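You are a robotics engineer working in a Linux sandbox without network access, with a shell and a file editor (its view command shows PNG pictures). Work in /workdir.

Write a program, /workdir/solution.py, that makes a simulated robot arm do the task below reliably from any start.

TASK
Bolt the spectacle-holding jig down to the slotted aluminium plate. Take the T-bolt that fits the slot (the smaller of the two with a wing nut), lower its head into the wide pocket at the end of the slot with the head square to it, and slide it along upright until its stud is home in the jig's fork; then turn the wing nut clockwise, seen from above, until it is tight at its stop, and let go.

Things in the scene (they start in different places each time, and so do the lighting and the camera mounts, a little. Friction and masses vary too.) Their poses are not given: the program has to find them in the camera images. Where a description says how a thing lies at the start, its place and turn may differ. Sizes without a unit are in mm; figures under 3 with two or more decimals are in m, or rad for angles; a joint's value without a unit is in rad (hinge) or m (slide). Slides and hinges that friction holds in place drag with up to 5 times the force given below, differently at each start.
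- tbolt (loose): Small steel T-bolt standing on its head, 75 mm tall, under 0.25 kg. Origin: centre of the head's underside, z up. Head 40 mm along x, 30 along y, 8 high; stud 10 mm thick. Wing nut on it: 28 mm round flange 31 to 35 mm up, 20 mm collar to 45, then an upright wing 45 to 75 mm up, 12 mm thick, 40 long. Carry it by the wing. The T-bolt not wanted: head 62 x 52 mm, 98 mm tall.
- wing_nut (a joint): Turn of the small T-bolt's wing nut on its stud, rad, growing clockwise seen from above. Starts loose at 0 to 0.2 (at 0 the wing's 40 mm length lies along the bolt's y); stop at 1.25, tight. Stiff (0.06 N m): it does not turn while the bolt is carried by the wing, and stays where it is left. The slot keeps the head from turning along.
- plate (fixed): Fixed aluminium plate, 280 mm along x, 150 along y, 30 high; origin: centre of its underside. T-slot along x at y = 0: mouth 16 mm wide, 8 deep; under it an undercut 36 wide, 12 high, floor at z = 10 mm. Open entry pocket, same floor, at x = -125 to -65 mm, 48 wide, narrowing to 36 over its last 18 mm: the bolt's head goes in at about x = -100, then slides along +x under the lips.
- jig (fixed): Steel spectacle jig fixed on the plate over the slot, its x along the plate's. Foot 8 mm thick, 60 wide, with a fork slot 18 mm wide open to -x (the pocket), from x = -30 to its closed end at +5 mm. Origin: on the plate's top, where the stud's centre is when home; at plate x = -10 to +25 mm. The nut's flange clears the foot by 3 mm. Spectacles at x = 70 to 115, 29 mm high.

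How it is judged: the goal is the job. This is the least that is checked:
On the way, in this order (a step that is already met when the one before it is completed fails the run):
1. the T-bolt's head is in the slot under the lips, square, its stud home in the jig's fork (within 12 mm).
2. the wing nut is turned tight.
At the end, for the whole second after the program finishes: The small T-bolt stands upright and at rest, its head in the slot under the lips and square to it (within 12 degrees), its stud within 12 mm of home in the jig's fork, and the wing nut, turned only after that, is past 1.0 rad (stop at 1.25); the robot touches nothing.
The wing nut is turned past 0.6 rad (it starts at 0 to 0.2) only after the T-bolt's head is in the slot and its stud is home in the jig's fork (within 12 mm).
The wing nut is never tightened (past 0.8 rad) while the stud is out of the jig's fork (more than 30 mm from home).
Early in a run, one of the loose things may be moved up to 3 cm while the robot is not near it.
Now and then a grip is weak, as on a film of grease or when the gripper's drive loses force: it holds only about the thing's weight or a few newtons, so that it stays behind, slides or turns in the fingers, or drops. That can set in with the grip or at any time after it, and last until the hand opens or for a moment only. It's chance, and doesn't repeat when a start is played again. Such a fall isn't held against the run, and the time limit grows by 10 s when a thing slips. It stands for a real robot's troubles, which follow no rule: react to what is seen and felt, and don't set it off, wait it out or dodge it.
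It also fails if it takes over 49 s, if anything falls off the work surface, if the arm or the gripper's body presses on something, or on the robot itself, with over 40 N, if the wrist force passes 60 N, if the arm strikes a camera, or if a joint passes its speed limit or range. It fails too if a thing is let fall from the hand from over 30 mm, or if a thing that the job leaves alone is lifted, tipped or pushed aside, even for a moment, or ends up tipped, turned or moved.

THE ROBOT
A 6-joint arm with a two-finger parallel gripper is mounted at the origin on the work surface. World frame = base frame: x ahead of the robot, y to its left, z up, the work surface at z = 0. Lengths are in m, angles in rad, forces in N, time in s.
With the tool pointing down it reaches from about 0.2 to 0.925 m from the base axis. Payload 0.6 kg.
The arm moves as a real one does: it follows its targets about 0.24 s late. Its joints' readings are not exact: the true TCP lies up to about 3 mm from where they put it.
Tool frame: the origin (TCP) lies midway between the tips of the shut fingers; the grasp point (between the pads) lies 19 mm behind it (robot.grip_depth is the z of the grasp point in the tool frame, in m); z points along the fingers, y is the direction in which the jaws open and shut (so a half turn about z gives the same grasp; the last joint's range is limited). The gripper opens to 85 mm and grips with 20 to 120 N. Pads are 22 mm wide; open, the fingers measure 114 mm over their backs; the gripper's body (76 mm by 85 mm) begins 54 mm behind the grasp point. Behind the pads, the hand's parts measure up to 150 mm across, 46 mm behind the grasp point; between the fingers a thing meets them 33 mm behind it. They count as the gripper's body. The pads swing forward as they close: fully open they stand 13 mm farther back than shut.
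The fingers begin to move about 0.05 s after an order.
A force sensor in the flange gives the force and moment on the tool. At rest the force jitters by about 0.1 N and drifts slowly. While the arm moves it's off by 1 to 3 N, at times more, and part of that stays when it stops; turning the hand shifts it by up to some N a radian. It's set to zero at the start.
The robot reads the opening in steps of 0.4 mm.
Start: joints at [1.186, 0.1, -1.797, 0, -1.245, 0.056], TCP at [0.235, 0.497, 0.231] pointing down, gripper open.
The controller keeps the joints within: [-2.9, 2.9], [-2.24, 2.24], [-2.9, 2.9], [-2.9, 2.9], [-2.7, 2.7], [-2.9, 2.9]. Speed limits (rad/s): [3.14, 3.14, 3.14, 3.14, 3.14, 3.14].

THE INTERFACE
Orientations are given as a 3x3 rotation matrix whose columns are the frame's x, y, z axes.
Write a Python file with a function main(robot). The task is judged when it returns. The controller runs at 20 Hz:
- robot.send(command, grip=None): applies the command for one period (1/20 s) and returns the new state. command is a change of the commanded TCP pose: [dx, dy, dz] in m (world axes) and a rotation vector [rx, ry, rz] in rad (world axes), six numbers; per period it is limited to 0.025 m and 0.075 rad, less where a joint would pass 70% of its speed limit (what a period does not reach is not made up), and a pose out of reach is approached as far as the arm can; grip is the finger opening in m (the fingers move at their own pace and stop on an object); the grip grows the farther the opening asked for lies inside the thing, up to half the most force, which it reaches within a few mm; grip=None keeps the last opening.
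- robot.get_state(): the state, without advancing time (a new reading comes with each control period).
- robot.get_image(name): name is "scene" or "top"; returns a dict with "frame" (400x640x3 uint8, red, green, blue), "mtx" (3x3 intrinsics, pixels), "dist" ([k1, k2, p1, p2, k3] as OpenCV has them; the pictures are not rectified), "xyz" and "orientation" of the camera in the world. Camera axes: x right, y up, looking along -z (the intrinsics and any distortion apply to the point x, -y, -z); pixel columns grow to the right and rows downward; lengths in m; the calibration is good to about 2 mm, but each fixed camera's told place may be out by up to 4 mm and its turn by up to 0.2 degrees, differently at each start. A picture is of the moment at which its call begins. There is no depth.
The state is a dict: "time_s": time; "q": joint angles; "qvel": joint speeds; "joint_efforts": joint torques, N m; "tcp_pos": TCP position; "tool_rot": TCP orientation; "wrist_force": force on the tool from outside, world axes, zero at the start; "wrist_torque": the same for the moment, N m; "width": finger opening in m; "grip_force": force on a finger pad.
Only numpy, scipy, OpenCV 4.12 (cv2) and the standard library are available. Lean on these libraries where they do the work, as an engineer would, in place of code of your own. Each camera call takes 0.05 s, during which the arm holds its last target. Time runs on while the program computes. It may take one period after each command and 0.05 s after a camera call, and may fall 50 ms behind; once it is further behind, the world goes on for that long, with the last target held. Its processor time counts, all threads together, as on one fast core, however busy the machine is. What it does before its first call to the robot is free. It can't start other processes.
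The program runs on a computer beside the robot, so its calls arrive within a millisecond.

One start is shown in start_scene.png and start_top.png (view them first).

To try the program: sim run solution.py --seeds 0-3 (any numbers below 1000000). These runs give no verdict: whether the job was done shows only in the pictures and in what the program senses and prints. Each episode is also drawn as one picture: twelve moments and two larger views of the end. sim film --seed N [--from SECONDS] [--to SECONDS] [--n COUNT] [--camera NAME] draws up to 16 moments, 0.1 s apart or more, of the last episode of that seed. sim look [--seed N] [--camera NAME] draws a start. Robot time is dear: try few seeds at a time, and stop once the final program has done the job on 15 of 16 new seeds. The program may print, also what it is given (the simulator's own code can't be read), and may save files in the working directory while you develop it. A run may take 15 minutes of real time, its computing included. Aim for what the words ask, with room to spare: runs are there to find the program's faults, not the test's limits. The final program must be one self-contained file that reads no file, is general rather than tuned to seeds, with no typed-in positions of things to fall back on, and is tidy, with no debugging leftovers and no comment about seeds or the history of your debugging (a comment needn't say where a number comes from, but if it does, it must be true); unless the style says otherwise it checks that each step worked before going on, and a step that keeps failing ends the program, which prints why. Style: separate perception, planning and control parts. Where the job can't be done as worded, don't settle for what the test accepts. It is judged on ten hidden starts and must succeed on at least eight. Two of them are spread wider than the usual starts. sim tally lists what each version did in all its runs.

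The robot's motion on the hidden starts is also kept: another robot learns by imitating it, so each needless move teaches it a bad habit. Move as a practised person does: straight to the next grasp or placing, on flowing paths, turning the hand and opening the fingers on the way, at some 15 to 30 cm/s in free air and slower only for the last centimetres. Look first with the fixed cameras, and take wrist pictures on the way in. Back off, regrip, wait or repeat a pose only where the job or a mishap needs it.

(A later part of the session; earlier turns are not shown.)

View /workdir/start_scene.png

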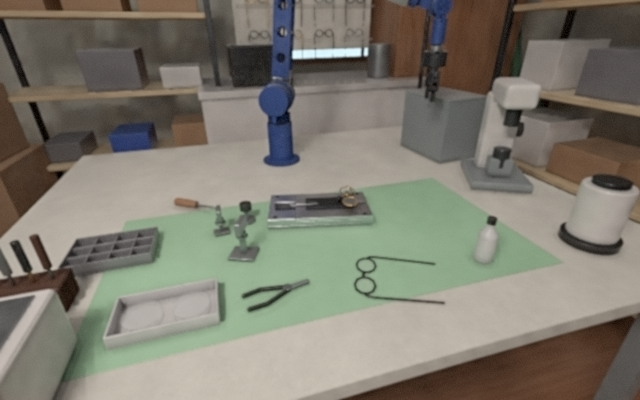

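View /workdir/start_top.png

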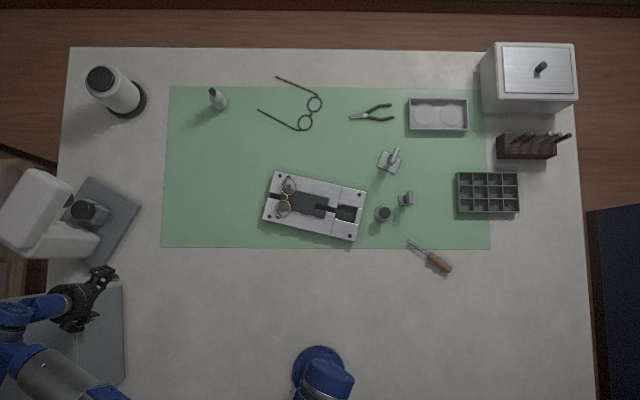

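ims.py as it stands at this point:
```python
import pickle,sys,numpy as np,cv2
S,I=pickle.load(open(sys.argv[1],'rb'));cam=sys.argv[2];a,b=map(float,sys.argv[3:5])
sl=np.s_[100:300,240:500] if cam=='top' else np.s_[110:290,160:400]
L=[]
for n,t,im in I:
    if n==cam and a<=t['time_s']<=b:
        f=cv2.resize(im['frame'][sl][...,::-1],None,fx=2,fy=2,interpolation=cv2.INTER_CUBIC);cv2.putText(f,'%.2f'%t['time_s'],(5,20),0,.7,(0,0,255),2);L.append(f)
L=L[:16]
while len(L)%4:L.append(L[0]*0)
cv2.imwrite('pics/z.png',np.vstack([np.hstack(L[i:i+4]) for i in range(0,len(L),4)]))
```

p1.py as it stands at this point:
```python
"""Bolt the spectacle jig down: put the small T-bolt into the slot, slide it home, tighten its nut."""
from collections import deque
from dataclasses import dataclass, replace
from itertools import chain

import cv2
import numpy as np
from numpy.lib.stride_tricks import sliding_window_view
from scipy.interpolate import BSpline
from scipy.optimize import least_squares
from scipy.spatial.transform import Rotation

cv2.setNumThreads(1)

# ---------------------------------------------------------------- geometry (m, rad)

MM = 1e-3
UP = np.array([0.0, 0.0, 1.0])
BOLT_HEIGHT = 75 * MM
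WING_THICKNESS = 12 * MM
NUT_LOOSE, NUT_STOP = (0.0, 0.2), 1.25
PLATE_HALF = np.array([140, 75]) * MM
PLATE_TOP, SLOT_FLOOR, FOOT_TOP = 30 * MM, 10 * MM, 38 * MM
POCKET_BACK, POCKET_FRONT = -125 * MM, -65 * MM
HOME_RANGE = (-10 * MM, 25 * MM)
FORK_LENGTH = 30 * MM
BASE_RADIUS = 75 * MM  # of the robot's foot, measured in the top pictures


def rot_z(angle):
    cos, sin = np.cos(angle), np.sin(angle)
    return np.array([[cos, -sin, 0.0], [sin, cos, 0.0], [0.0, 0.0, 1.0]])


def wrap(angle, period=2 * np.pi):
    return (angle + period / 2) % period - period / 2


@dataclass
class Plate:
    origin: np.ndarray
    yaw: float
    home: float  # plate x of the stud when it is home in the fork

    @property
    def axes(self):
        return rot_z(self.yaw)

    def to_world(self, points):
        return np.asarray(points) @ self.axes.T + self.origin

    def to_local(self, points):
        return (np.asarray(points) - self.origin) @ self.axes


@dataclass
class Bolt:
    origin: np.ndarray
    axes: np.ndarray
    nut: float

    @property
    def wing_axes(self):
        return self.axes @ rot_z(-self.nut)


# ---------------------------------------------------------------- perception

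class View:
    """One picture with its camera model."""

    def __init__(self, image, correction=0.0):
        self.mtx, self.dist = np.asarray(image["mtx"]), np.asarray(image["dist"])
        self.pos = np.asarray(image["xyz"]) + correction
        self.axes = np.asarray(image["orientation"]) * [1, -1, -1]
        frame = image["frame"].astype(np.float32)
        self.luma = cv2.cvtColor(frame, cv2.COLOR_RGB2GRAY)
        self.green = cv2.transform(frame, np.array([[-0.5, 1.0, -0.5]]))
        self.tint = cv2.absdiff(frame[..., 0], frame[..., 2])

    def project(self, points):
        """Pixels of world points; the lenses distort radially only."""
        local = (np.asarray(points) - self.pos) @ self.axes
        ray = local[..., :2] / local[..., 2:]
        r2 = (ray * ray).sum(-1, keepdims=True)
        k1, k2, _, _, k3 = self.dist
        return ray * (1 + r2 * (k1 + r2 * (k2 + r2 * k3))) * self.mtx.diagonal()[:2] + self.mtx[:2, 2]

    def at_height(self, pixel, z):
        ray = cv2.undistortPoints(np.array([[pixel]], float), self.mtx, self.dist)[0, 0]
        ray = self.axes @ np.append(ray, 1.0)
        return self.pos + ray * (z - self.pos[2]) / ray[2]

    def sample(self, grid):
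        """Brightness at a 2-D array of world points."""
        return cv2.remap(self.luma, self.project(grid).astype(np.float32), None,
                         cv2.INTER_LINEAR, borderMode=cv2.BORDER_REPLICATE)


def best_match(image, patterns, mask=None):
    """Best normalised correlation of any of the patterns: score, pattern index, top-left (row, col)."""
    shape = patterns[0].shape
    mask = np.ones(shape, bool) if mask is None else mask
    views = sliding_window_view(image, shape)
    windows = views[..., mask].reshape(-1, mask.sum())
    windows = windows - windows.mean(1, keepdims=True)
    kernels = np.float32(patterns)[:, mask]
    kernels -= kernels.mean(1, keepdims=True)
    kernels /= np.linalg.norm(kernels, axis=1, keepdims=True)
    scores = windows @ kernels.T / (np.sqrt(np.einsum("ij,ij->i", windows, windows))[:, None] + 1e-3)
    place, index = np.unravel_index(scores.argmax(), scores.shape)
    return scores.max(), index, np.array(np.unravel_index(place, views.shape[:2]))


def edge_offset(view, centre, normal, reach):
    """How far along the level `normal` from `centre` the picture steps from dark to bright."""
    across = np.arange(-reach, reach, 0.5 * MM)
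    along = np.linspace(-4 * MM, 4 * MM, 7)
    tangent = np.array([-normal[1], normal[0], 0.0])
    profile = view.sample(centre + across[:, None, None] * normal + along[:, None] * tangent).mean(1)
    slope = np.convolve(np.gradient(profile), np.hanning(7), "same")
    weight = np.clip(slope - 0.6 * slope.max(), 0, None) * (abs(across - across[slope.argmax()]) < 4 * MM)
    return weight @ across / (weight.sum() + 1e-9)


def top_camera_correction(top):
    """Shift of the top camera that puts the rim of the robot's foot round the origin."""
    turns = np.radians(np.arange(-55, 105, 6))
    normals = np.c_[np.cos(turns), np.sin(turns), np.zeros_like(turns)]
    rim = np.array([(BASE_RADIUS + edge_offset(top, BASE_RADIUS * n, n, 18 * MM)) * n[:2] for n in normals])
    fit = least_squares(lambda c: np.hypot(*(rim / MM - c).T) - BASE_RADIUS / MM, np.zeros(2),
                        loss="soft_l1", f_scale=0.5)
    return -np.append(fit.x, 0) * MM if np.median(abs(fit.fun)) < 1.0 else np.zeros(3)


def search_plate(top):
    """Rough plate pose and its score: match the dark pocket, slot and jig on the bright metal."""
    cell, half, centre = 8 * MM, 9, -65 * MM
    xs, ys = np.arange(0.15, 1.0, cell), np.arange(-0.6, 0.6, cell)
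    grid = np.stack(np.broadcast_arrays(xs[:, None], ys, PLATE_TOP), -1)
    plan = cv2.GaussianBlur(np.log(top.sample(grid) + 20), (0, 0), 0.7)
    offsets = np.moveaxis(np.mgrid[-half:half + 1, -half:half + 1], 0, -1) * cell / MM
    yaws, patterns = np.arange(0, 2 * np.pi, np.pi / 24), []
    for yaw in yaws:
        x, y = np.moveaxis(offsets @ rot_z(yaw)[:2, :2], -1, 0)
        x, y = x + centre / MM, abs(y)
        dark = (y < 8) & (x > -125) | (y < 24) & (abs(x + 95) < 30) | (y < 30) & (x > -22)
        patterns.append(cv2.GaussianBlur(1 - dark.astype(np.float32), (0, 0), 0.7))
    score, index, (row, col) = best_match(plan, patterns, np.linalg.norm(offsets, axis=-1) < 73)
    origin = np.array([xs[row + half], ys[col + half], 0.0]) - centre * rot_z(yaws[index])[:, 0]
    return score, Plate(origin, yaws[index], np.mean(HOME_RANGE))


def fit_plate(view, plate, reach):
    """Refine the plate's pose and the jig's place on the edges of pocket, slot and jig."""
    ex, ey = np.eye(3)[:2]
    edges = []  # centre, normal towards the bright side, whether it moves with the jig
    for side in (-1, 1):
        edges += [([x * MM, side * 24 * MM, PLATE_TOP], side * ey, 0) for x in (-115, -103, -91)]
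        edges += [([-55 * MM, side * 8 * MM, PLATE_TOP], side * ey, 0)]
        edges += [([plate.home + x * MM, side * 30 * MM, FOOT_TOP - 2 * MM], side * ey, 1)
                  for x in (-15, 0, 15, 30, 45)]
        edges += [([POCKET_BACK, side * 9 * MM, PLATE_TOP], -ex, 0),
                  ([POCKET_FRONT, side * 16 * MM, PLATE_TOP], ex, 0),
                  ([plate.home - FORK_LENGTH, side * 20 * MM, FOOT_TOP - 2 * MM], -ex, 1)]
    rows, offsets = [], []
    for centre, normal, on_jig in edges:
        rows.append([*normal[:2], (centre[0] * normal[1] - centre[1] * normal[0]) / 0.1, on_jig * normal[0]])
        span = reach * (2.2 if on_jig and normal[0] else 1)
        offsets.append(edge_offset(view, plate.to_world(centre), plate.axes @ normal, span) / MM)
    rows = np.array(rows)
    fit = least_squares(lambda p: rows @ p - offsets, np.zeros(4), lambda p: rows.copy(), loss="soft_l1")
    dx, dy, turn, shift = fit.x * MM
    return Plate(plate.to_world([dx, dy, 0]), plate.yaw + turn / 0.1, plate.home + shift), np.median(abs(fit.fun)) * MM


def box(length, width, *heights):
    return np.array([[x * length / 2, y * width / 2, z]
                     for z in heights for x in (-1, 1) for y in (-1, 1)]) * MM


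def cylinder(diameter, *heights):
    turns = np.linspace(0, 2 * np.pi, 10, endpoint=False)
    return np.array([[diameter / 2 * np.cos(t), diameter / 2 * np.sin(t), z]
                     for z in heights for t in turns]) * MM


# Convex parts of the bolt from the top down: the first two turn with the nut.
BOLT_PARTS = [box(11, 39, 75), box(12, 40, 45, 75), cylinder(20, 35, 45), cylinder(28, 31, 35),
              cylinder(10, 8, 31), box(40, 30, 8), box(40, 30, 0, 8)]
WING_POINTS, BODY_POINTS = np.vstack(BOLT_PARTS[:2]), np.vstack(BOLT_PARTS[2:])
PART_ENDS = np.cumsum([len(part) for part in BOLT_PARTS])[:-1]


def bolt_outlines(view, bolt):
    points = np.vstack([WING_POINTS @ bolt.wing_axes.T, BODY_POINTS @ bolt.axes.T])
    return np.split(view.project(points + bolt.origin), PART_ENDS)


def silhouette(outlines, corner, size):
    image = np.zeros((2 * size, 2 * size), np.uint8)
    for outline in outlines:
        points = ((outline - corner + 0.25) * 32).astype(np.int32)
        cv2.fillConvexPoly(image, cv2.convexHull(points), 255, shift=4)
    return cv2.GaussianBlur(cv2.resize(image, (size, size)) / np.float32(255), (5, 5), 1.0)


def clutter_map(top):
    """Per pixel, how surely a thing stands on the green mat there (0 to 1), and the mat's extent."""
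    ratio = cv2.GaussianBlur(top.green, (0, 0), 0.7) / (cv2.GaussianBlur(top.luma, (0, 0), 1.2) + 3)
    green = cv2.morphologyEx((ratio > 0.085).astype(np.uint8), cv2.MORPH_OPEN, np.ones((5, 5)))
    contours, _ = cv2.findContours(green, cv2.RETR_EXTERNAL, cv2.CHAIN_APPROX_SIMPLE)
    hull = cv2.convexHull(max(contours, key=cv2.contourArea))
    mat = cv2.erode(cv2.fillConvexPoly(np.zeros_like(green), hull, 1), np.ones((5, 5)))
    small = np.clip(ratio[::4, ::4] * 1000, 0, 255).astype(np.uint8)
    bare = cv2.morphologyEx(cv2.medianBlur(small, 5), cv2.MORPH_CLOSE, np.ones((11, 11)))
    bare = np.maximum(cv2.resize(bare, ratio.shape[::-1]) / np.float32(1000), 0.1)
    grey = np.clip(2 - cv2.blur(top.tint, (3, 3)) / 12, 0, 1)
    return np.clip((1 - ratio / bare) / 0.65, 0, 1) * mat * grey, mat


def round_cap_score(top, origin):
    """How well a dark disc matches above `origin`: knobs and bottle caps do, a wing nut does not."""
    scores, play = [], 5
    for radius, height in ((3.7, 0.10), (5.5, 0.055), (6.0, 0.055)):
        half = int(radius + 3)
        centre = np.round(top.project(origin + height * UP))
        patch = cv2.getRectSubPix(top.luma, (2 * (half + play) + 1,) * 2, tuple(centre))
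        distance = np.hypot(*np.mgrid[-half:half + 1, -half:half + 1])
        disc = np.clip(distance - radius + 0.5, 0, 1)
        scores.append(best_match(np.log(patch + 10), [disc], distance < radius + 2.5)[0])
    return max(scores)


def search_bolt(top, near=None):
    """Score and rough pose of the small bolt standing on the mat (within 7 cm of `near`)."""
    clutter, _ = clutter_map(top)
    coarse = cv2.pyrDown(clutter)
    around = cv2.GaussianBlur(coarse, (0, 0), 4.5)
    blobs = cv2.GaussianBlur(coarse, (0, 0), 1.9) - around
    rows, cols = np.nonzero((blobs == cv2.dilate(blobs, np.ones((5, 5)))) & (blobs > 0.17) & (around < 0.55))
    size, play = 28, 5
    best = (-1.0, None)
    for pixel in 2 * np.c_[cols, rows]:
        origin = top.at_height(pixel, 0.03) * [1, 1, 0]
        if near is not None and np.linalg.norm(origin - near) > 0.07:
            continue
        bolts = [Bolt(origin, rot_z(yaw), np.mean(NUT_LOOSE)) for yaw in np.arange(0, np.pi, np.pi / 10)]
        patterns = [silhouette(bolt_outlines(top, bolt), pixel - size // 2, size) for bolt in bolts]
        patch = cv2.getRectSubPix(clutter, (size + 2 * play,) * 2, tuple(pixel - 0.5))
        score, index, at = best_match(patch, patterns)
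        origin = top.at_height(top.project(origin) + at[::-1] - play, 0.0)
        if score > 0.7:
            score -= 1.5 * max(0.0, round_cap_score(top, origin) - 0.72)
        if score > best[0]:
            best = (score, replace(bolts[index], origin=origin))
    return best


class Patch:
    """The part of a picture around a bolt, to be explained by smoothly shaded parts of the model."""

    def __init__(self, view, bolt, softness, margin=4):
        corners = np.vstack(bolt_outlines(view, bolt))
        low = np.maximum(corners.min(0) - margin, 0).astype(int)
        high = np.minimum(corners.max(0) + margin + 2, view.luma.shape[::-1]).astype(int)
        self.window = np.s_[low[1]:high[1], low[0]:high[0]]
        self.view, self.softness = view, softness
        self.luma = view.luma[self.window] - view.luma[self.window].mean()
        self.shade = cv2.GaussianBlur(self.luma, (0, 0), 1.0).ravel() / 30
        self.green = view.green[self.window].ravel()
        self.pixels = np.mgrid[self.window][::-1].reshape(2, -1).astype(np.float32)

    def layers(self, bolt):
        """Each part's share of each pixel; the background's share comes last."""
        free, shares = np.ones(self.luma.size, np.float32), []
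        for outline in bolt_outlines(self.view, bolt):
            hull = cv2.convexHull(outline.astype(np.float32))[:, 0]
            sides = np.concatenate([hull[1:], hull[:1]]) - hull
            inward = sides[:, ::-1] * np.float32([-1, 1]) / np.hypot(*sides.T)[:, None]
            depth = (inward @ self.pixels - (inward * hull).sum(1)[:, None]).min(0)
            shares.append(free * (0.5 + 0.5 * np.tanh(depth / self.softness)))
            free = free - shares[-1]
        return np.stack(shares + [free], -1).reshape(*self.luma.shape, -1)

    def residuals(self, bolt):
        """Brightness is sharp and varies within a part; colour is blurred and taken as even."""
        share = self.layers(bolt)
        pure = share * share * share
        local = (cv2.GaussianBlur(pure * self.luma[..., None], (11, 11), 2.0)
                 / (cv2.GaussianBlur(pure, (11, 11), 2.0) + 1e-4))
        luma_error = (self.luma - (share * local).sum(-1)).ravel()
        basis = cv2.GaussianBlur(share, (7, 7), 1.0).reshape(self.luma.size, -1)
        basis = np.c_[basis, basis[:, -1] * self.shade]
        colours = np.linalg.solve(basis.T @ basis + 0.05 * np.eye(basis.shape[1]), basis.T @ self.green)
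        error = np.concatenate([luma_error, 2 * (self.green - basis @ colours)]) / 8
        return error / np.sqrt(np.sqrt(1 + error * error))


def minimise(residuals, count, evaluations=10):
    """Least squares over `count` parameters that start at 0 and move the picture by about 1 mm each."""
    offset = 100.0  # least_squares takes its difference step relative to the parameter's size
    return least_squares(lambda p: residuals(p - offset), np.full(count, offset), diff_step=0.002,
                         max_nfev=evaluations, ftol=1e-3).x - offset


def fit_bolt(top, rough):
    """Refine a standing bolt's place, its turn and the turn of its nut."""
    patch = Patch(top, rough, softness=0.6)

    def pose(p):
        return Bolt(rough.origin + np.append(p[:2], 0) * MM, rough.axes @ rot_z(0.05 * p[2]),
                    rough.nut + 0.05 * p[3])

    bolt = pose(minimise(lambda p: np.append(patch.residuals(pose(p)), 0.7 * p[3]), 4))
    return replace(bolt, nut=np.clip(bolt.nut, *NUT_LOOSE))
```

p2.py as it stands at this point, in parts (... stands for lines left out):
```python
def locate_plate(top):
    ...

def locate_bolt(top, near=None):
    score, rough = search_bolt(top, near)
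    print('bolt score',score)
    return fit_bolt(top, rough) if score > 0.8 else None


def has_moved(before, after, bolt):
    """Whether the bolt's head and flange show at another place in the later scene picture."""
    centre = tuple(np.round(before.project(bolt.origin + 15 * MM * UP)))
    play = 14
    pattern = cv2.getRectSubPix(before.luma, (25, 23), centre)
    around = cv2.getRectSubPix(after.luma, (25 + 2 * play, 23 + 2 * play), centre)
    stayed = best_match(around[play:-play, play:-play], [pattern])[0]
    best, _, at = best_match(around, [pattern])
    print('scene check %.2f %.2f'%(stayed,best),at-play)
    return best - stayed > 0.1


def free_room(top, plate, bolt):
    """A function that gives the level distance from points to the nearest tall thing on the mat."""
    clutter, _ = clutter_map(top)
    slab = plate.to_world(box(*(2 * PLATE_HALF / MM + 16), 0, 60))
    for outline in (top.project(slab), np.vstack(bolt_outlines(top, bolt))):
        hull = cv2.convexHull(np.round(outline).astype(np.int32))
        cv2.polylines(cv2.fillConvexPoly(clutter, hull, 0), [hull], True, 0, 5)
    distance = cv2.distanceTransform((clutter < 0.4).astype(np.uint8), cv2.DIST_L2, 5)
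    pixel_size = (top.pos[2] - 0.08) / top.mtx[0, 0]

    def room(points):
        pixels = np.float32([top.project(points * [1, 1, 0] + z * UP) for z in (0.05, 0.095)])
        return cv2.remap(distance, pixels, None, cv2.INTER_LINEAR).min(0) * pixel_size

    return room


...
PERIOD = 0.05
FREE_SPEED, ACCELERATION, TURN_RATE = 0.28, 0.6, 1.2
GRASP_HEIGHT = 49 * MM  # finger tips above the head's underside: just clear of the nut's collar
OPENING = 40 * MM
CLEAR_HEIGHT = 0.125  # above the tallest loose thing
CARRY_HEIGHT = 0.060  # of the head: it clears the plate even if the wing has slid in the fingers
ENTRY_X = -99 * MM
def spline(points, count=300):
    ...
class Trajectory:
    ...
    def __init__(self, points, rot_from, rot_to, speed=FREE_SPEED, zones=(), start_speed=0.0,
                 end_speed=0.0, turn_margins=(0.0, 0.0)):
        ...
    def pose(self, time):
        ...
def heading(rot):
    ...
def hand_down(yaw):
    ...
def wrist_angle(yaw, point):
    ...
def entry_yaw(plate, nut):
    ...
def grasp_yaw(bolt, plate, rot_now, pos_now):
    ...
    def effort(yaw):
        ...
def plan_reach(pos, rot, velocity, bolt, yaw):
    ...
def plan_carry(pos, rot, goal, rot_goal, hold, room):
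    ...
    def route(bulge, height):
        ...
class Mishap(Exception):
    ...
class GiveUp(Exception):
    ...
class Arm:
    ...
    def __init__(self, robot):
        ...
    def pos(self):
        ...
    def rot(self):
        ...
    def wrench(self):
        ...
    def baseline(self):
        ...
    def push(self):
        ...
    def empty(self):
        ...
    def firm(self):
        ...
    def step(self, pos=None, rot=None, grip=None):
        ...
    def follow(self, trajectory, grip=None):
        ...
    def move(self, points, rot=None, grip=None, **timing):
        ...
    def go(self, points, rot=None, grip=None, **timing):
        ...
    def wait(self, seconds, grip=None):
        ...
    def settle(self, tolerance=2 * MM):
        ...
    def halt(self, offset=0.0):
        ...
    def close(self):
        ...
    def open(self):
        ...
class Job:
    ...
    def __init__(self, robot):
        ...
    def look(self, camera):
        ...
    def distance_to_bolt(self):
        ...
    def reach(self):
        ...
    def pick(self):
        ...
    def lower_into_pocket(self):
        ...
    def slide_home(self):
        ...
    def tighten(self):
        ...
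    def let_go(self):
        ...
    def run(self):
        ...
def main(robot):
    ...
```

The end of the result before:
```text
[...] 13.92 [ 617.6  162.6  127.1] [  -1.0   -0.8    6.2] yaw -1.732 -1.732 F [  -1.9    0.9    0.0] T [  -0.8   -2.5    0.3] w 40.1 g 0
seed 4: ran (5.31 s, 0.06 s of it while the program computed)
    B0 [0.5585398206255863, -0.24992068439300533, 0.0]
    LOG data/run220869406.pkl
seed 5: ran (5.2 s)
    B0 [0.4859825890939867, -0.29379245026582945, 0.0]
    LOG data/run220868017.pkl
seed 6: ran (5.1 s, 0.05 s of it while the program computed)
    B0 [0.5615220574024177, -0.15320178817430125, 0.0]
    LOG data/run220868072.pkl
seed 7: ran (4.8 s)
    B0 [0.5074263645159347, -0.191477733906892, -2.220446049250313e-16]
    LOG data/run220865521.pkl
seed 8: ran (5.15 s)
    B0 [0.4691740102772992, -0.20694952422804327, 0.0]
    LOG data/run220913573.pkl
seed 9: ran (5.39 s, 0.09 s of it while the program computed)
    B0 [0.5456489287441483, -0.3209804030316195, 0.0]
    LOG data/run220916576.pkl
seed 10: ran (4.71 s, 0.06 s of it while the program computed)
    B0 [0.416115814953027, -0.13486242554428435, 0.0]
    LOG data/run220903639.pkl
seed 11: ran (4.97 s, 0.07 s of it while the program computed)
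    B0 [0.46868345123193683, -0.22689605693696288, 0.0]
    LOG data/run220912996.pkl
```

```bash
cd /workdir; cat p1.py p2.py > lib.py; cat > t7.py <<'E'
from lib import *
import pickle,re,builtins,lib
lib.print=lambda *a:None
for f in re.findall(r'data/\S+',open('e2.txt').read()):
    S,I=pickle.load(open(f,'rb'));c=top_camera_correction(View(I[0][2]));b=locate_bolt(View(I[0][2],c));print(f)
    s0=None
    for n,t,im in I[1:]:
        d=t['tcp_pos']-b.origin;pre='  %s t %.2f dxy %.3f d %.3f'%(n,t['time_s'],np.hypot(*d[:2]),np.linalg.norm(d))
        if n=='top':
            v=View(im,c);sc,r=search_bolt(v,b.origin)
            if r is None: print(pre,'none');continue
            r=fit_bolt(v,r);print(pre,'%.2f'%sc,((r.origin-b.origin)[:2]*1e3).round(1),'yaw %.2f nut %.2f'%(wrap(heading(r.axes)-heading(b.axes),np.pi),r.nut))
        else:
            v=View(im)
            if s0 is None:s0=v;continue
            ce=tuple(np.round(v.project(b.origin+.015*UP)));pa=cv2.getRectSubPix(s0.luma,(25,23),ce);ar=cv2.getRectSubPix(v.luma,(53,51),ce)
            be=best_match(ar,[pa]);print(pre,'      ','%.2f %.2f'%(best_match(ar[14:-14,14:-14],[pa])[0],be[0]),be[2]-14)
E
python3 t7.py
```

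```text
data/run220869406.pkl
  top t 2.21 dxy 0.370 d 0.411 0.96 [0.1 0. ] yaw 0.02 nut 0.14
  scene t 2.36 dxy 0.341 d 0.384        1.00 1.00 [0 0]
  top t 2.51 dxy 0.310 d 0.355 0.96 [ 0.  -0.1] yaw 0.02 nut 0.14
  scene t 2.66 dxy 0.275 d 0.323        0.17 0.94 [ 5 -3]
  top t 2.81 dxy 0.238 d 0.290 0.93 [17.7 -8.9] yaw -0.05 nut 0.03
  scene t 2.96 dxy 0.200 d 0.257        0.16 0.94 [ 5 -3]
  top t 3.11 dxy 0.161 d 0.225 0.93 [17.6 -8.9] yaw -0.05 nut 0.03
  scene t 3.26 dxy 0.122 d 0.196        0.16 0.94 [ 5 -3]
  scene t 3.41 dxy 0.083 d 0.170        0.16 0.93 [ 5 -3]
  scene t 3.56 dxy 0.047 d 0.151        0.16 0.94 [ 5 -3]
  scene t 3.71 dxy 0.020 d 0.135        0.16 0.94 [ 5 -3]
  scene t 3.86 dxy 0.007 d 0.117        0.15 0.94 [ 5 -3]
  scene t 3.96 dxy 0.003 d 0.104        0.15 0.94 [ 5 -3]
data/run220868017.pkl
  top t 2.15 dxy 0.364 d 0.406 0.86 [-0.1 -0.3] yaw 0.05 nut 0.09
  scene t 2.30 dxy 0.330 d 0.374        0.97 0.97 [0 0]
  top t 2.45 dxy 0.294 d 0.340 0.84 [-0.  -1.1] yaw 0.05 nut 0.06
  scene t 2.60 dxy 0.255 d 0.305        0.98 0.98 [0 0]
  top t 2.75 dxy 0.217 d 0.271 0.80 [ 0.1 -1.2] yaw 0.06 nut 0.02
  scene t 2.90 dxy 0.178 d 0.238        0.98 0.98 [0 0]
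  top t 3.05 dxy 0.139 d 0.208 0.73 [ 5.3 -0. ] yaw 0.13 nut 0.14
  scene t 3.20 dxy 0.100 d 0.180        0.97 0.97 [0 0]
  scene t 3.35 dxy 0.062 d 0.158        0.97 0.97 [0 0]
  scene t 3.50 dxy 0.030 d 0.142        0.97 0.97 [0 0]
  scene t 3.65 dxy 0.011 d 0.126        0.97 0.97 [0 0]
  scene t 3.80 dxy 0.004 d 0.106        0.97 0.97 [0 0]
  scene t 3.85 dxy 0.003 d 0.101        0.97 0.97 [0 0]
data/run220868072.pkl
  top t 1.75 dxy 0.399 d 0.442 0.98 [ 0.1 -0.2] yaw -0.01 nut 0.02
  top t 2.05 dxy 0.343 d 0.389 0.98 [ 0.1 -0.2] yaw -0.01 nut 0.02
  scene t 2.20 dxy 0.315 d 0.362        1.00 1.00 [0 0]
  top t 2.35 dxy 0.285 d 0.334 0.98 [ 0.  -0.2] yaw -0.01 nut 0.01
  scene t 2.50 dxy 0.253 d 0.305        0.99 0.99 [0 0]
  top t 2.65 dxy 0.218 d 0.274 0.98 [-0.1 -0.1] yaw -0.01 nut 0.03
  scene t 2.80 dxy 0.181 d 0.243        0.99 0.99 [0 0]
  top t 2.95 dxy 0.143 d 0.212 0.97 [23.  -2.4] yaw -0.06 nut 0.00
  scene t 3.10 dxy 0.104 d 0.184        0.38 0.92 [6 1]
  scene t 3.25 dxy 0.066 d 0.161        0.39 0.91 [6 1]
  scene t 3.40 dxy 0.033 d 0.144        0.40 0.91 [6 1]
  scene t 3.55 dxy 0.012 d 0.127        0.39 0.91 [6 1]
  scene t 3.70 dxy 0.004 d 0.108        0.39 0.92 [6 1]
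  scene t 3.75 dxy 0.003 d 0.102        0.39 0.91 [6 1]
data/run220865521.pkl
  top t 1.70 dxy 0.397 d 0.439 0.94 [-0.1  0. ] yaw 0.00 nut 0.12
  top t 2.00 dxy 0.324 d 0.371 0.93 [-0.1 -0. ] yaw 0.00 nut 0.12
  scene t 2.15 dxy 0.288 d 0.337        1.00 1.00 [0 0]
  top t 2.30 dxy 0.250 d 0.302 0.93 [0. 0.] yaw -0.00 nut 0.11
  scene t 2.45 dxy 0.211 d 0.268        0.99 0.99 [0 0]
  top t 2.60 dxy 0.173 d 0.236 0.93 [-0.3  0. ] yaw -0.00 nut 0.14
  scene t 2.75 dxy 0.134 d 0.205        0.99 0.99 [0 0]
  scene t 2.90 dxy 0.095 d 0.178        0.72 0.84 [-3 -3]
  scene t 3.05 dxy 0.057 d 0.157        0.72 0.84 [ 7 -1]
  scene t 3.20 dxy 0.027 d 0.140        0.71 0.84 [ 7 -1]
  scene t 3.35 dxy 0.009 d 0.123        0.71 0.84 [ 7 -1]
  scene t 3.45 dxy 0.004 d 0.110        0.70 0.84 [ 7 -1]
data/run220913573.pkl
  top t 1.95 dxy 0.370 d 0.414 0.96 [15.5  3.2] yaw -0.01 nut 0.10
  scene t 2.10 dxy 0.344 d 0.389        1.00 1.00 [0 0]
  top t 2.25 dxy 0.315 d 0.362 0.96 [14.9  3.5] yaw 0.01 nut 0.04
  scene t 2.40 dxy 0.284 d 0.333        1.00 1.00 [0 0]
  top t 2.55 dxy 0.252 d 0.303 0.96 [15.3  3.3] yaw 0.01 nut 0.11
  scene t 2.70 dxy 0.216 d 0.272        1.00 1.00 [0 0]
  top t 2.85 dxy 0.179 d 0.240 0.96 [14.9  3.5] yaw 0.01 nut 0.04
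  scene t 3.00 dxy 0.140 d 0.210        1.00 1.00 [0 0]
  scene t 3.15 dxy 0.102 d 0.182        1.00 1.00 [0 0]
  scene t 3.30 dxy 0.064 d 0.160        1.00 1.00 [0 0]
  scene t 3.45 dxy 0.031 d 0.143        1.00 1.00 [0 0]
  scene t 3.60 dxy 0.011 d 0.126        1.00 1.00 [0 0]
  scene t 3.75 dxy 0.004 d 0.107        1.00 1.00 [0 0]
  scene t 3.80 dxy 0.003 d 0.101        1.00 1.00 [0 0]
data/run220916576.pkl
  top t 2.19 dxy 0.407 d 0.445 0.97 [18.1  7.5] yaw 0.07 nut 0.13
  top t 2.49 dxy 0.334 d 0.376 0.96 [18.1  7.2] yaw 0.06 nut 0.16
  scene t 2.64 dxy 0.297 d 0.342        0.99 0.99 [0 0]
  top t 2.79 dxy 0.259 d 0.308 0.96 [18.2  7.1] yaw 0.05 nut 0.15
  scene t 2.94 dxy 0.220 d 0.273        0.98 0.98 [0 0]
  top t 3.09 dxy 0.182 d 0.241 0.97 [18.2  7.2] yaw 0.04 nut 0.13
  scene t 3.24 dxy 0.143 d 0.210        0.96 0.96 [0 0]
  scene t 3.39 dxy 0.103 d 0.182        0.96 0.96 [0 0]
  scene t 3.54 dxy 0.065 d 0.160        0.96 0.96 [0 0]
  scene t 3.69 dxy 0.032 d 0.143        0.96 0.96 [0 0]
  scene t 3.84 dxy 0.012 d 0.127        0.96 0.96 [0 0]
  scene t 3.99 dxy 0.004 d 0.108        0.95 0.95 [0 0]
  scene t 4.04 dxy 0.003 d 0.102        0.95 0.95 [0 0]
data/run220903639.pkl
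  top t 1.36 dxy 0.416 d 0.461 0.98 [ 0.  -0.1] yaw 0.00 nut 0.10
  top t 1.66 dxy 0.353 d 0.400 0.98 [-0.1  0. ] yaw 0.00 nut 0.09
  scene t 1.81 dxy 0.323 d 0.371        1.00 1.00 [0 0]
  top t 1.96 dxy 0.291 d 0.341 0.98 [-0.2  0. ] yaw 0.00 nut 0.10
  scene t 2.11 dxy 0.257 d 0.311        0.99 0.99 [0 0]
  top t 2.26 dxy 0.222 d 0.279 0.98 [-0.2  0.2] yaw 0.01 nut 0.11
  scene t 2.41 dxy 0.184 d 0.247        0.99 0.99 [0 0]
  top t 2.56 dxy 0.146 d 0.215 0.98 [-0.1  0.1] yaw 0.01 nut 0.10
  scene t 2.71 dxy 0.107 d 0.187        1.00 1.00 [0 0]
  scene t 2.86 dxy 0.069 d 0.163        0.99 0.99 [0 0]
  scene t 3.01 dxy 0.036 d 0.145        0.99 0.99 [0 0]
  scene t 3.16 dxy 0.014 d 0.129        0.99 0.99 [0 0]
  scene t 3.31 dxy 0.004 d 0.110        0.99 0.99 [0 0]
  scene t 3.36 dxy 0.003 d 0.103        0.99 0.99 [0 0]
data/run220912996.pkl
  top t 1.77 dxy 0.404 d 0.445 0.95 [0.3 0.1] yaw -0.05 nut 0.09
  top t 2.07 dxy 0.331 d 0.376 0.96 [ 0.3 -0.3] yaw -0.08 nut 0.04
  scene t 2.22 dxy 0.295 d 0.342        1.00 1.00 [0 0]
  top t 2.37 dxy 0.257 d 0.307 0.95 [ 0.3 -0.2] yaw -0.08 nut 0.03
  scene t 2.52 dxy 0.218 d 0.273        1.00 1.00 [0 0]
  top t 2.67 dxy 0.179 d 0.240 0.95 [0.3 0.2] yaw -0.04 nut 0.10
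  scene t 2.82 dxy 0.141 d 0.210        1.00 1.00 [0 0]
  scene t 2.97 dxy 0.102 d 0.182        0.68 0.68 [0 0]
  scene t 3.12 dxy 0.064 d 0.159        0.68 0.68 [0 0]
  scene t 3.27 dxy 0.031 d 0.143        0.66 0.66 [0 0]
  scene t 3.42 dxy 0.011 d 0.126        0.63 0.63 [0 0]
  scene t 3.57 dxy 0.004 d 0.107        0.60 0.60 [0 0]
  scene t 3.62 dxy 0.003 d 0.101        0.59 0.59 [0 0]
```

```bash
cd /workdir; cat > t8.py <<'E'
from lib import *
import pickle,re,builtins,lib
lib.print=lambda *a:None
cols=[]
for f in re.findall(r'data/\S+',open('e2.txt').read())+['data/run220803028.pkl','data/run220796302.pkl']:
    S,I=pickle.load(open(f,'rb'));c=top_camera_correction(View(I[0][2]));b=locate_bolt(View(I[0][2],c))
    sc=[(t,im) for n,t,im in I if n=='scene'];a=sc[0][1];z=[im for t,im in sc if np.hypot(*(t['tcp_pos']-b.origin)[:2])<.05][0]
    v=View(a);ce=v.project(b.origin+.035*UP).round().astype(int);sl=np.s_[ce[1]-35:ce[1]+30,ce[0]-24:ce[0]+24]
    A,Z=a['frame'][sl][...,::-1],z['frame'][sl][...,::-1]
    D=np.clip(128+300*np.log((Z+10.)/(A+10.)),0,255).astype('uint8')
    o=[cv2.resize(x,None,fx=4,fy=4,interpolation=cv2.INTER_CUBIC) for x in (A,Z,D)]
    for i,ol in enumerate(bolt_outlines(v,b)):
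        if i in(1,6): cv2.polylines(o[0],[cv2.convexHull(((ol-ce+[24,35]+.5)*4).astype(np.int32))],True,(0,0,255))
    cols.append(np.vstack(o))
cv2.imwrite('pics/z.png',np.hstack(cols))
E
python3 t8.py
```

View /workdir/pics/z.png

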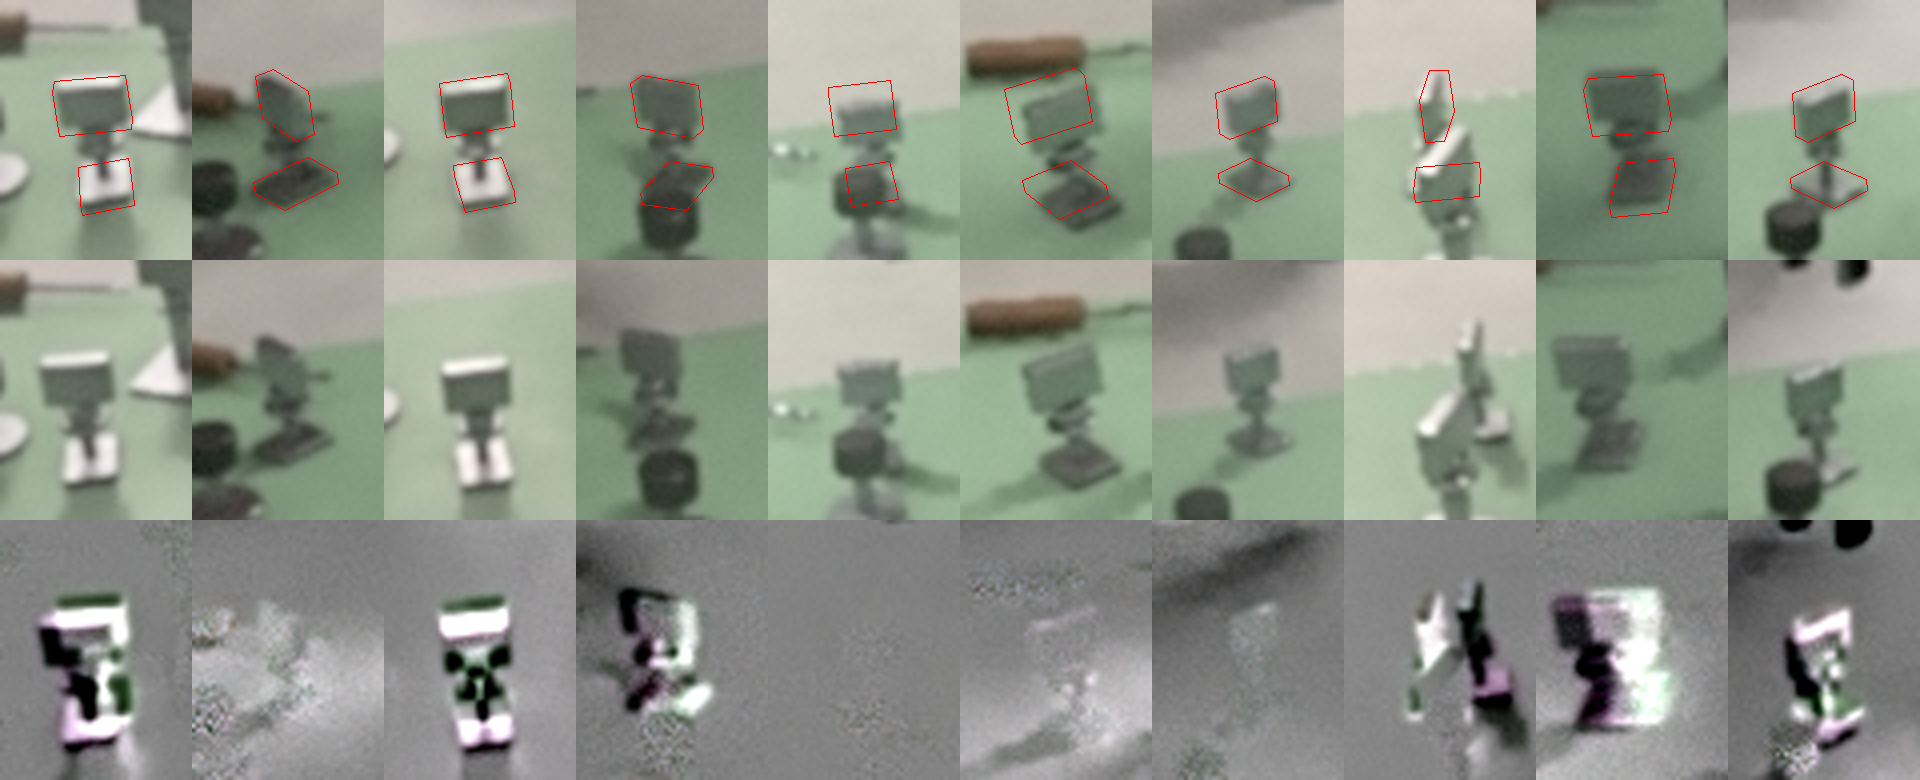

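```bash
cd /workdir; cat > sh.py <<'E'
def measure_shift(before, after, bolt):
    """Level shift of the standing bolt between two scene pictures; None if it cannot be told.

    A shift earns credit for each changed pixel that the bolt's earlier look explains, so the
    parts hidden behind other things neither help nor mislead."""
    centre = bolt.origin + BOLT_HEIGHT / 2 * UP
    size = 80
    corner = np.round(before.project(centre)) - size // 2
    old, new = (cv2.GaussianBlur(np.log(cv2.getRectSubPix(view.frame, (size, size), tuple(corner + (size - 1) / 2))
                                        + np.float32(15)), (3, 3), 0.6) for view in (before, after))
    shading = cv2.medianBlur(np.clip(128 + 200 * (new - old).mean(2), 0, 255).astype(np.uint8), 31)
    new -= (shading[..., None] - np.float32(127.5)) / 200

    def unlike(difference):
        square = np.einsum("...k,...k", difference, difference)
        return square / (square + 0.03)

    changed = unlike(new - old)
    rows, cols = np.nonzero(cv2.dilate(silhouette(bolt_outlines(before, bolt), corner, size), None) > 0.4)
    rays = before.rays(np.c_[cols, rows] + corner)
    facing = (centre - before.pos) * [1, 1, 0]
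    points = before.pos + rays * (facing @ facing / (rays @ facing))[:, None]

    def best_of(shifts, every):
        pixels = np.float32(before.project(points[::every] + shifts[:, None]) - corner)
        misfit = unlike(cv2.remap(new, pixels, None, cv2.INTER_LINEAR) - old[rows, cols][::every])
        credit = np.maximum(cv2.remap(changed, pixels, None, cv2.INTER_LINEAR) - misfit, -0.1).mean(1)
        return credit.max(), shifts[credit.argmax()]

    change = changed[rows, cols].mean()
    print('change %.2f'%change)
    if change < 0.15:
        return np.zeros(3)
    grid = np.mgrid[-12:13, -12:13, 0:1].reshape(3, -1).T
    _, rough = best_of(grid[np.linalg.norm(grid, axis=1) <= 12] * 3 * MM, 3)
    credit, shift = best_of(rough + grid[abs(grid).max(1) <= 4] * 0.7 * MM, 1)
    print('credit %.2f'%credit,shift*1e3)
    return shift if credit > 0.08 else None


E
python3 - <<'E'
s=open('p1.py').read()
s=s.replace('''        frame = image["frame"].astype''','''        self.frame = frame = image["frame"].astype''')
i=s.index('    def at_height');j=s.index('    def sample')
s=s[:i]+'''    def rays(self, pixels):
        rays = cv2.undistortPoints(np.array(pixels, float)[:, None], self.mtx, self.dist)[:, 0]
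        return np.c_[rays, np.ones(len(rays))] @ self.axes.T

    def at_height(self, pixel, z):
        ray = self.rays([pixel])[0]
        return self.pos + ray * (z - self.pos[2]) / ray[2]

'''+s[j:]
open('p1.py','w').write(s)
s=open('p2.py').read()
i=s.index('def has_moved');j=s.index('def free_room')
open('p2.py','w').write(s[:i]+open('sh.py').read()+s[j:])
E
cat p1.py p2.py > lib.py; cat > t9.py <<'E'
from lib import *
import pickle,re,time,lib
out=[]
lib.print=lambda *a:out.extend(a)
F=dict(zip(range(4,12),re.findall(r'data/\S+',open('e2.txt').read())));F.update({0:'data/run220803028.pkl',1:'data/run220796302.pkl',2:'data/run220803814.pkl',3:'data/run220798474.pkl'})
cap={2:4,3:2,4:3,6:7,7:6}
for k,f in F.items():
    S,I=pickle.load(open(f,'rb'));c=top_camera_correction(View(I[0][2]));b=locate_bolt(View(I[0][2],c))
    tr=[fit_bolt(View(im,c),search_bolt(View(im,c),b.origin)[1]) for n,t,im in I if n=='top'][-1]
    sc=[(t,im) for n,t,im in I if n=='scene'];z=[im for t,im in sc if np.hypot(*(t['tcp_pos']-b.origin)[:2])<.05][0]
    print(k,'truth',((tr.origin-b.origin)*1e3).round(1))
    for a in (sc[0][1],pickle.load(open(f'data/cap{cap.get(k,k)}.pkl','rb'))['scene'][0]):
        out.clear();A,Z=View(a),View(z);t=time.time();measure_shift(A,Z,b);print('    ',*out,'%.3f'%(time.time()-t))
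E
OMP_NUM_THREADS=1 python3 t9.py
```

```text
4 truth [17.6 -8.9  0. ]
     change 0.66 credit 0.52 [18.  -8.3  0. ] 0.057
     change 0.66 credit 0.52 [18.  -8.3  0. ] 0.043
5 truth [ 5.3 -0.   0. ]
     change 0.21 credit 0.03 [ 0.  -2.3  0. ] 0.045
     change 0.01 0.003
6 truth [23.  -2.4  0. ]
     change 0.62 credit 0.44 [23.3 -2.3  0. ] 0.045
     change 0.62 credit 0.47 [23.3 -2.3  0. ] 0.049
7 truth [-0.3  0.   0. ]
     change 0.46 credit 0.37 [-13.6  -7.4   0. ] 0.041
     change 0.47 credit 0.37 [-13.6  -7.4   0. ] 0.043
8 truth [14.9  3.5  0. ]
     change 0.01 0.003
     change 0.32 credit 0.23 [15.7  3.   0. ] 0.034
9 truth [18.2  7.2  0. ]
     change 0.11 0.003
     change 0.52 credit 0.39 [18.9  7.6  0. ] 0.040
10 truth [-0.1  0.1  0. ]
     change 0.07 0.003
     change 0.11 0.003
11 truth [0.3 0.2 0. ]
     change 0.36 credit 0.17 [-5.8 25.4  0. ] 0.036
     change 0.37 credit 0.18 [-5.8 25.4  0. ] 0.029
0 truth [  2.5 -17.1   0. ]
     change 0.61 credit 0.45 [  3.7 -15.7   0. ] 0.050
     change 0.56 credit 0.52 [  1.6 -16.4   0. ] 0.043
1 truth [ 22.4 -10.8   0. ]
     change 0.49 credit 0.37 [ 23.8 -10.4   0. ] 0.032
     change 0.52 credit 0.35 [ 23.8 -10.4   0. ] 0.035
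2 truth [12.9 11.3  0. ]
     change 0.15 0.002
     change 0.25 credit 0.12 [2.3 9.7 0. ] 0.028
3 truth [20.7 -8.3  0. ]
     change 0.07 0.002
     change 0.58 credit 0.55 [20.3 -8.3  0. ] 0.027
```

```bash
cd /workdir; python3 - <<'E'
s=open('p2.py').read()
def sub(a,b,new):
    global s
    i=s.index(a); j=s.index(b,i) if b else len(s); s=s[:i]+new+s[j:]
sub("    change = changed[rows","def free_room",'''    edges = [cv2.Laplacian(cv2.GaussianBlur(image.mean(2), (0, 0), 1.0), -1)[rows, cols] for image in (old, new)]
    print('change %.2f alike %.2f'%(changed[rows, cols].mean(),np.corrcoef(edges)[0, 1]))
    if np.corrcoef(edges)[0, 1] > 0.88:
        return np.zeros(3)
    grid = np.mgrid[-12:13, -12:13, 0:1].reshape(3, -1).T
    _, rough = best_of(grid[np.linalg.norm(grid, axis=1) <= 12] * 3 * MM, 3)
    credit, shift = best_of(rough + grid[abs(grid).max(1) <= 4] * 0.7 * MM, 1)
    print('credit %.2f'%credit,shift*1e3)
    return shift if credit > 0.2 else None


''')
open('p2.py','w').write(s)
E
cat p1.py p2.py > lib.py;OMP_NUM_THREADS=1 python3 t9.py
cat > t10.py <<'E'
from lib import *
import pickle
S,I=pickle.load(open('data/run220868017.pkl','rb'));L=[]
for n,t,im in I:
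    if n=='top':
        v=View(im);c=v.project([.486,-.294,.03]).round().astype(int);sl=np.s_[c[1]-25:c[1]+25,c[0]-25:c[0]+25]
        L.append(np.vstack([cv2.resize(x,None,fx=7,fy=7,interpolation=0) for x in (im['frame'][sl][...,::-1]*2,cv2.cvtColor((clutter_map(v)[0][sl]*255).astype('uint8'),8))]))
cv2.imwrite('pics/z.png',np.hstack(L))
E
python3 t10.py
```

View /workdir/pics/z.png

```text
4 truth [17.6 -8.9  0. ]
     change 0.66 alike -0.29 credit 0.52 [18.  -8.3  0. ] 0.041
     change 0.66 alike -0.29 credit 0.52 [18.  -8.3  0. ] 0.035
5 truth [ 5.3 -0.   0. ]
     change 0.21 alike 0.95 0.005
     change 0.01 alike 1.00 0.004
6 truth [23.  -2.4  0. ]
     change 0.62 alike 0.06 credit 0.44 [23.3 -2.3  0. ] 0.041
     change 0.62 alike 0.07 credit 0.47 [23.3 -2.3  0. ] 0.042
7 truth [-0.3  0.   0. ]
     change 0.46 alike 0.18 credit 0.37 [-13.6  -7.4   0. ] 0.041
     change 0.47 alike 0.19 credit 0.37 [-13.6  -7.4   0. ] 0.028
8 truth [14.9  3.5  0. ]
     change 0.01 alike 0.99 0.003
     change 0.32 alike 0.37 credit 0.23 [15.7  3.   0. ] 0.022
9 truth [18.2  7.2  0. ]
     change 0.11 alike 0.96 0.004
     change 0.52 alike 0.27 credit 0.39 [18.9  7.6  0. ] 0.055
10 truth [-0.1  0.1  0. ]
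     change 0.07 alike 0.97 0.005
     change 0.11 alike 0.96 0.005
11 truth [0.3 0.2 0. ]
     change 0.36 alike 0.66 credit 0.17 [-5.8 25.4  0. ] 0.037
     change 0.37 alike 0.65 credit 0.18 [-5.8 25.4  0. ] 0.032
0 truth [  2.5 -17.1   0. ]
     change 0.61 alike 0.10 credit 0.45 [  3.7 -15.7   0. ] 0.041
     change 0.56 alike 0.15 credit 0.52 [  1.6 -16.4   0. ] 0.048
1 truth [ 22.4 -10.8   0. ]
     change 0.49 alike -0.10 credit 0.37 [ 23.8 -10.4   0. ] 0.024
     change 0.52 alike -0.09 credit 0.35 [ 23.8 -10.4   0. ] 0.027
2 truth [12.9 11.3  0. ]
     change 0.15 alike 0.95 0.004
     change 0.25 alike 0.59 credit 0.12 [2.3 9.7 0. ] 0.035
3 truth [20.7 -8.3  0. ]
     change 0.07 alike 0.99 0.003
     change 0.58 alike -0.33 credit 0.55 [20.3 -8.3  0. ] 0.017
```

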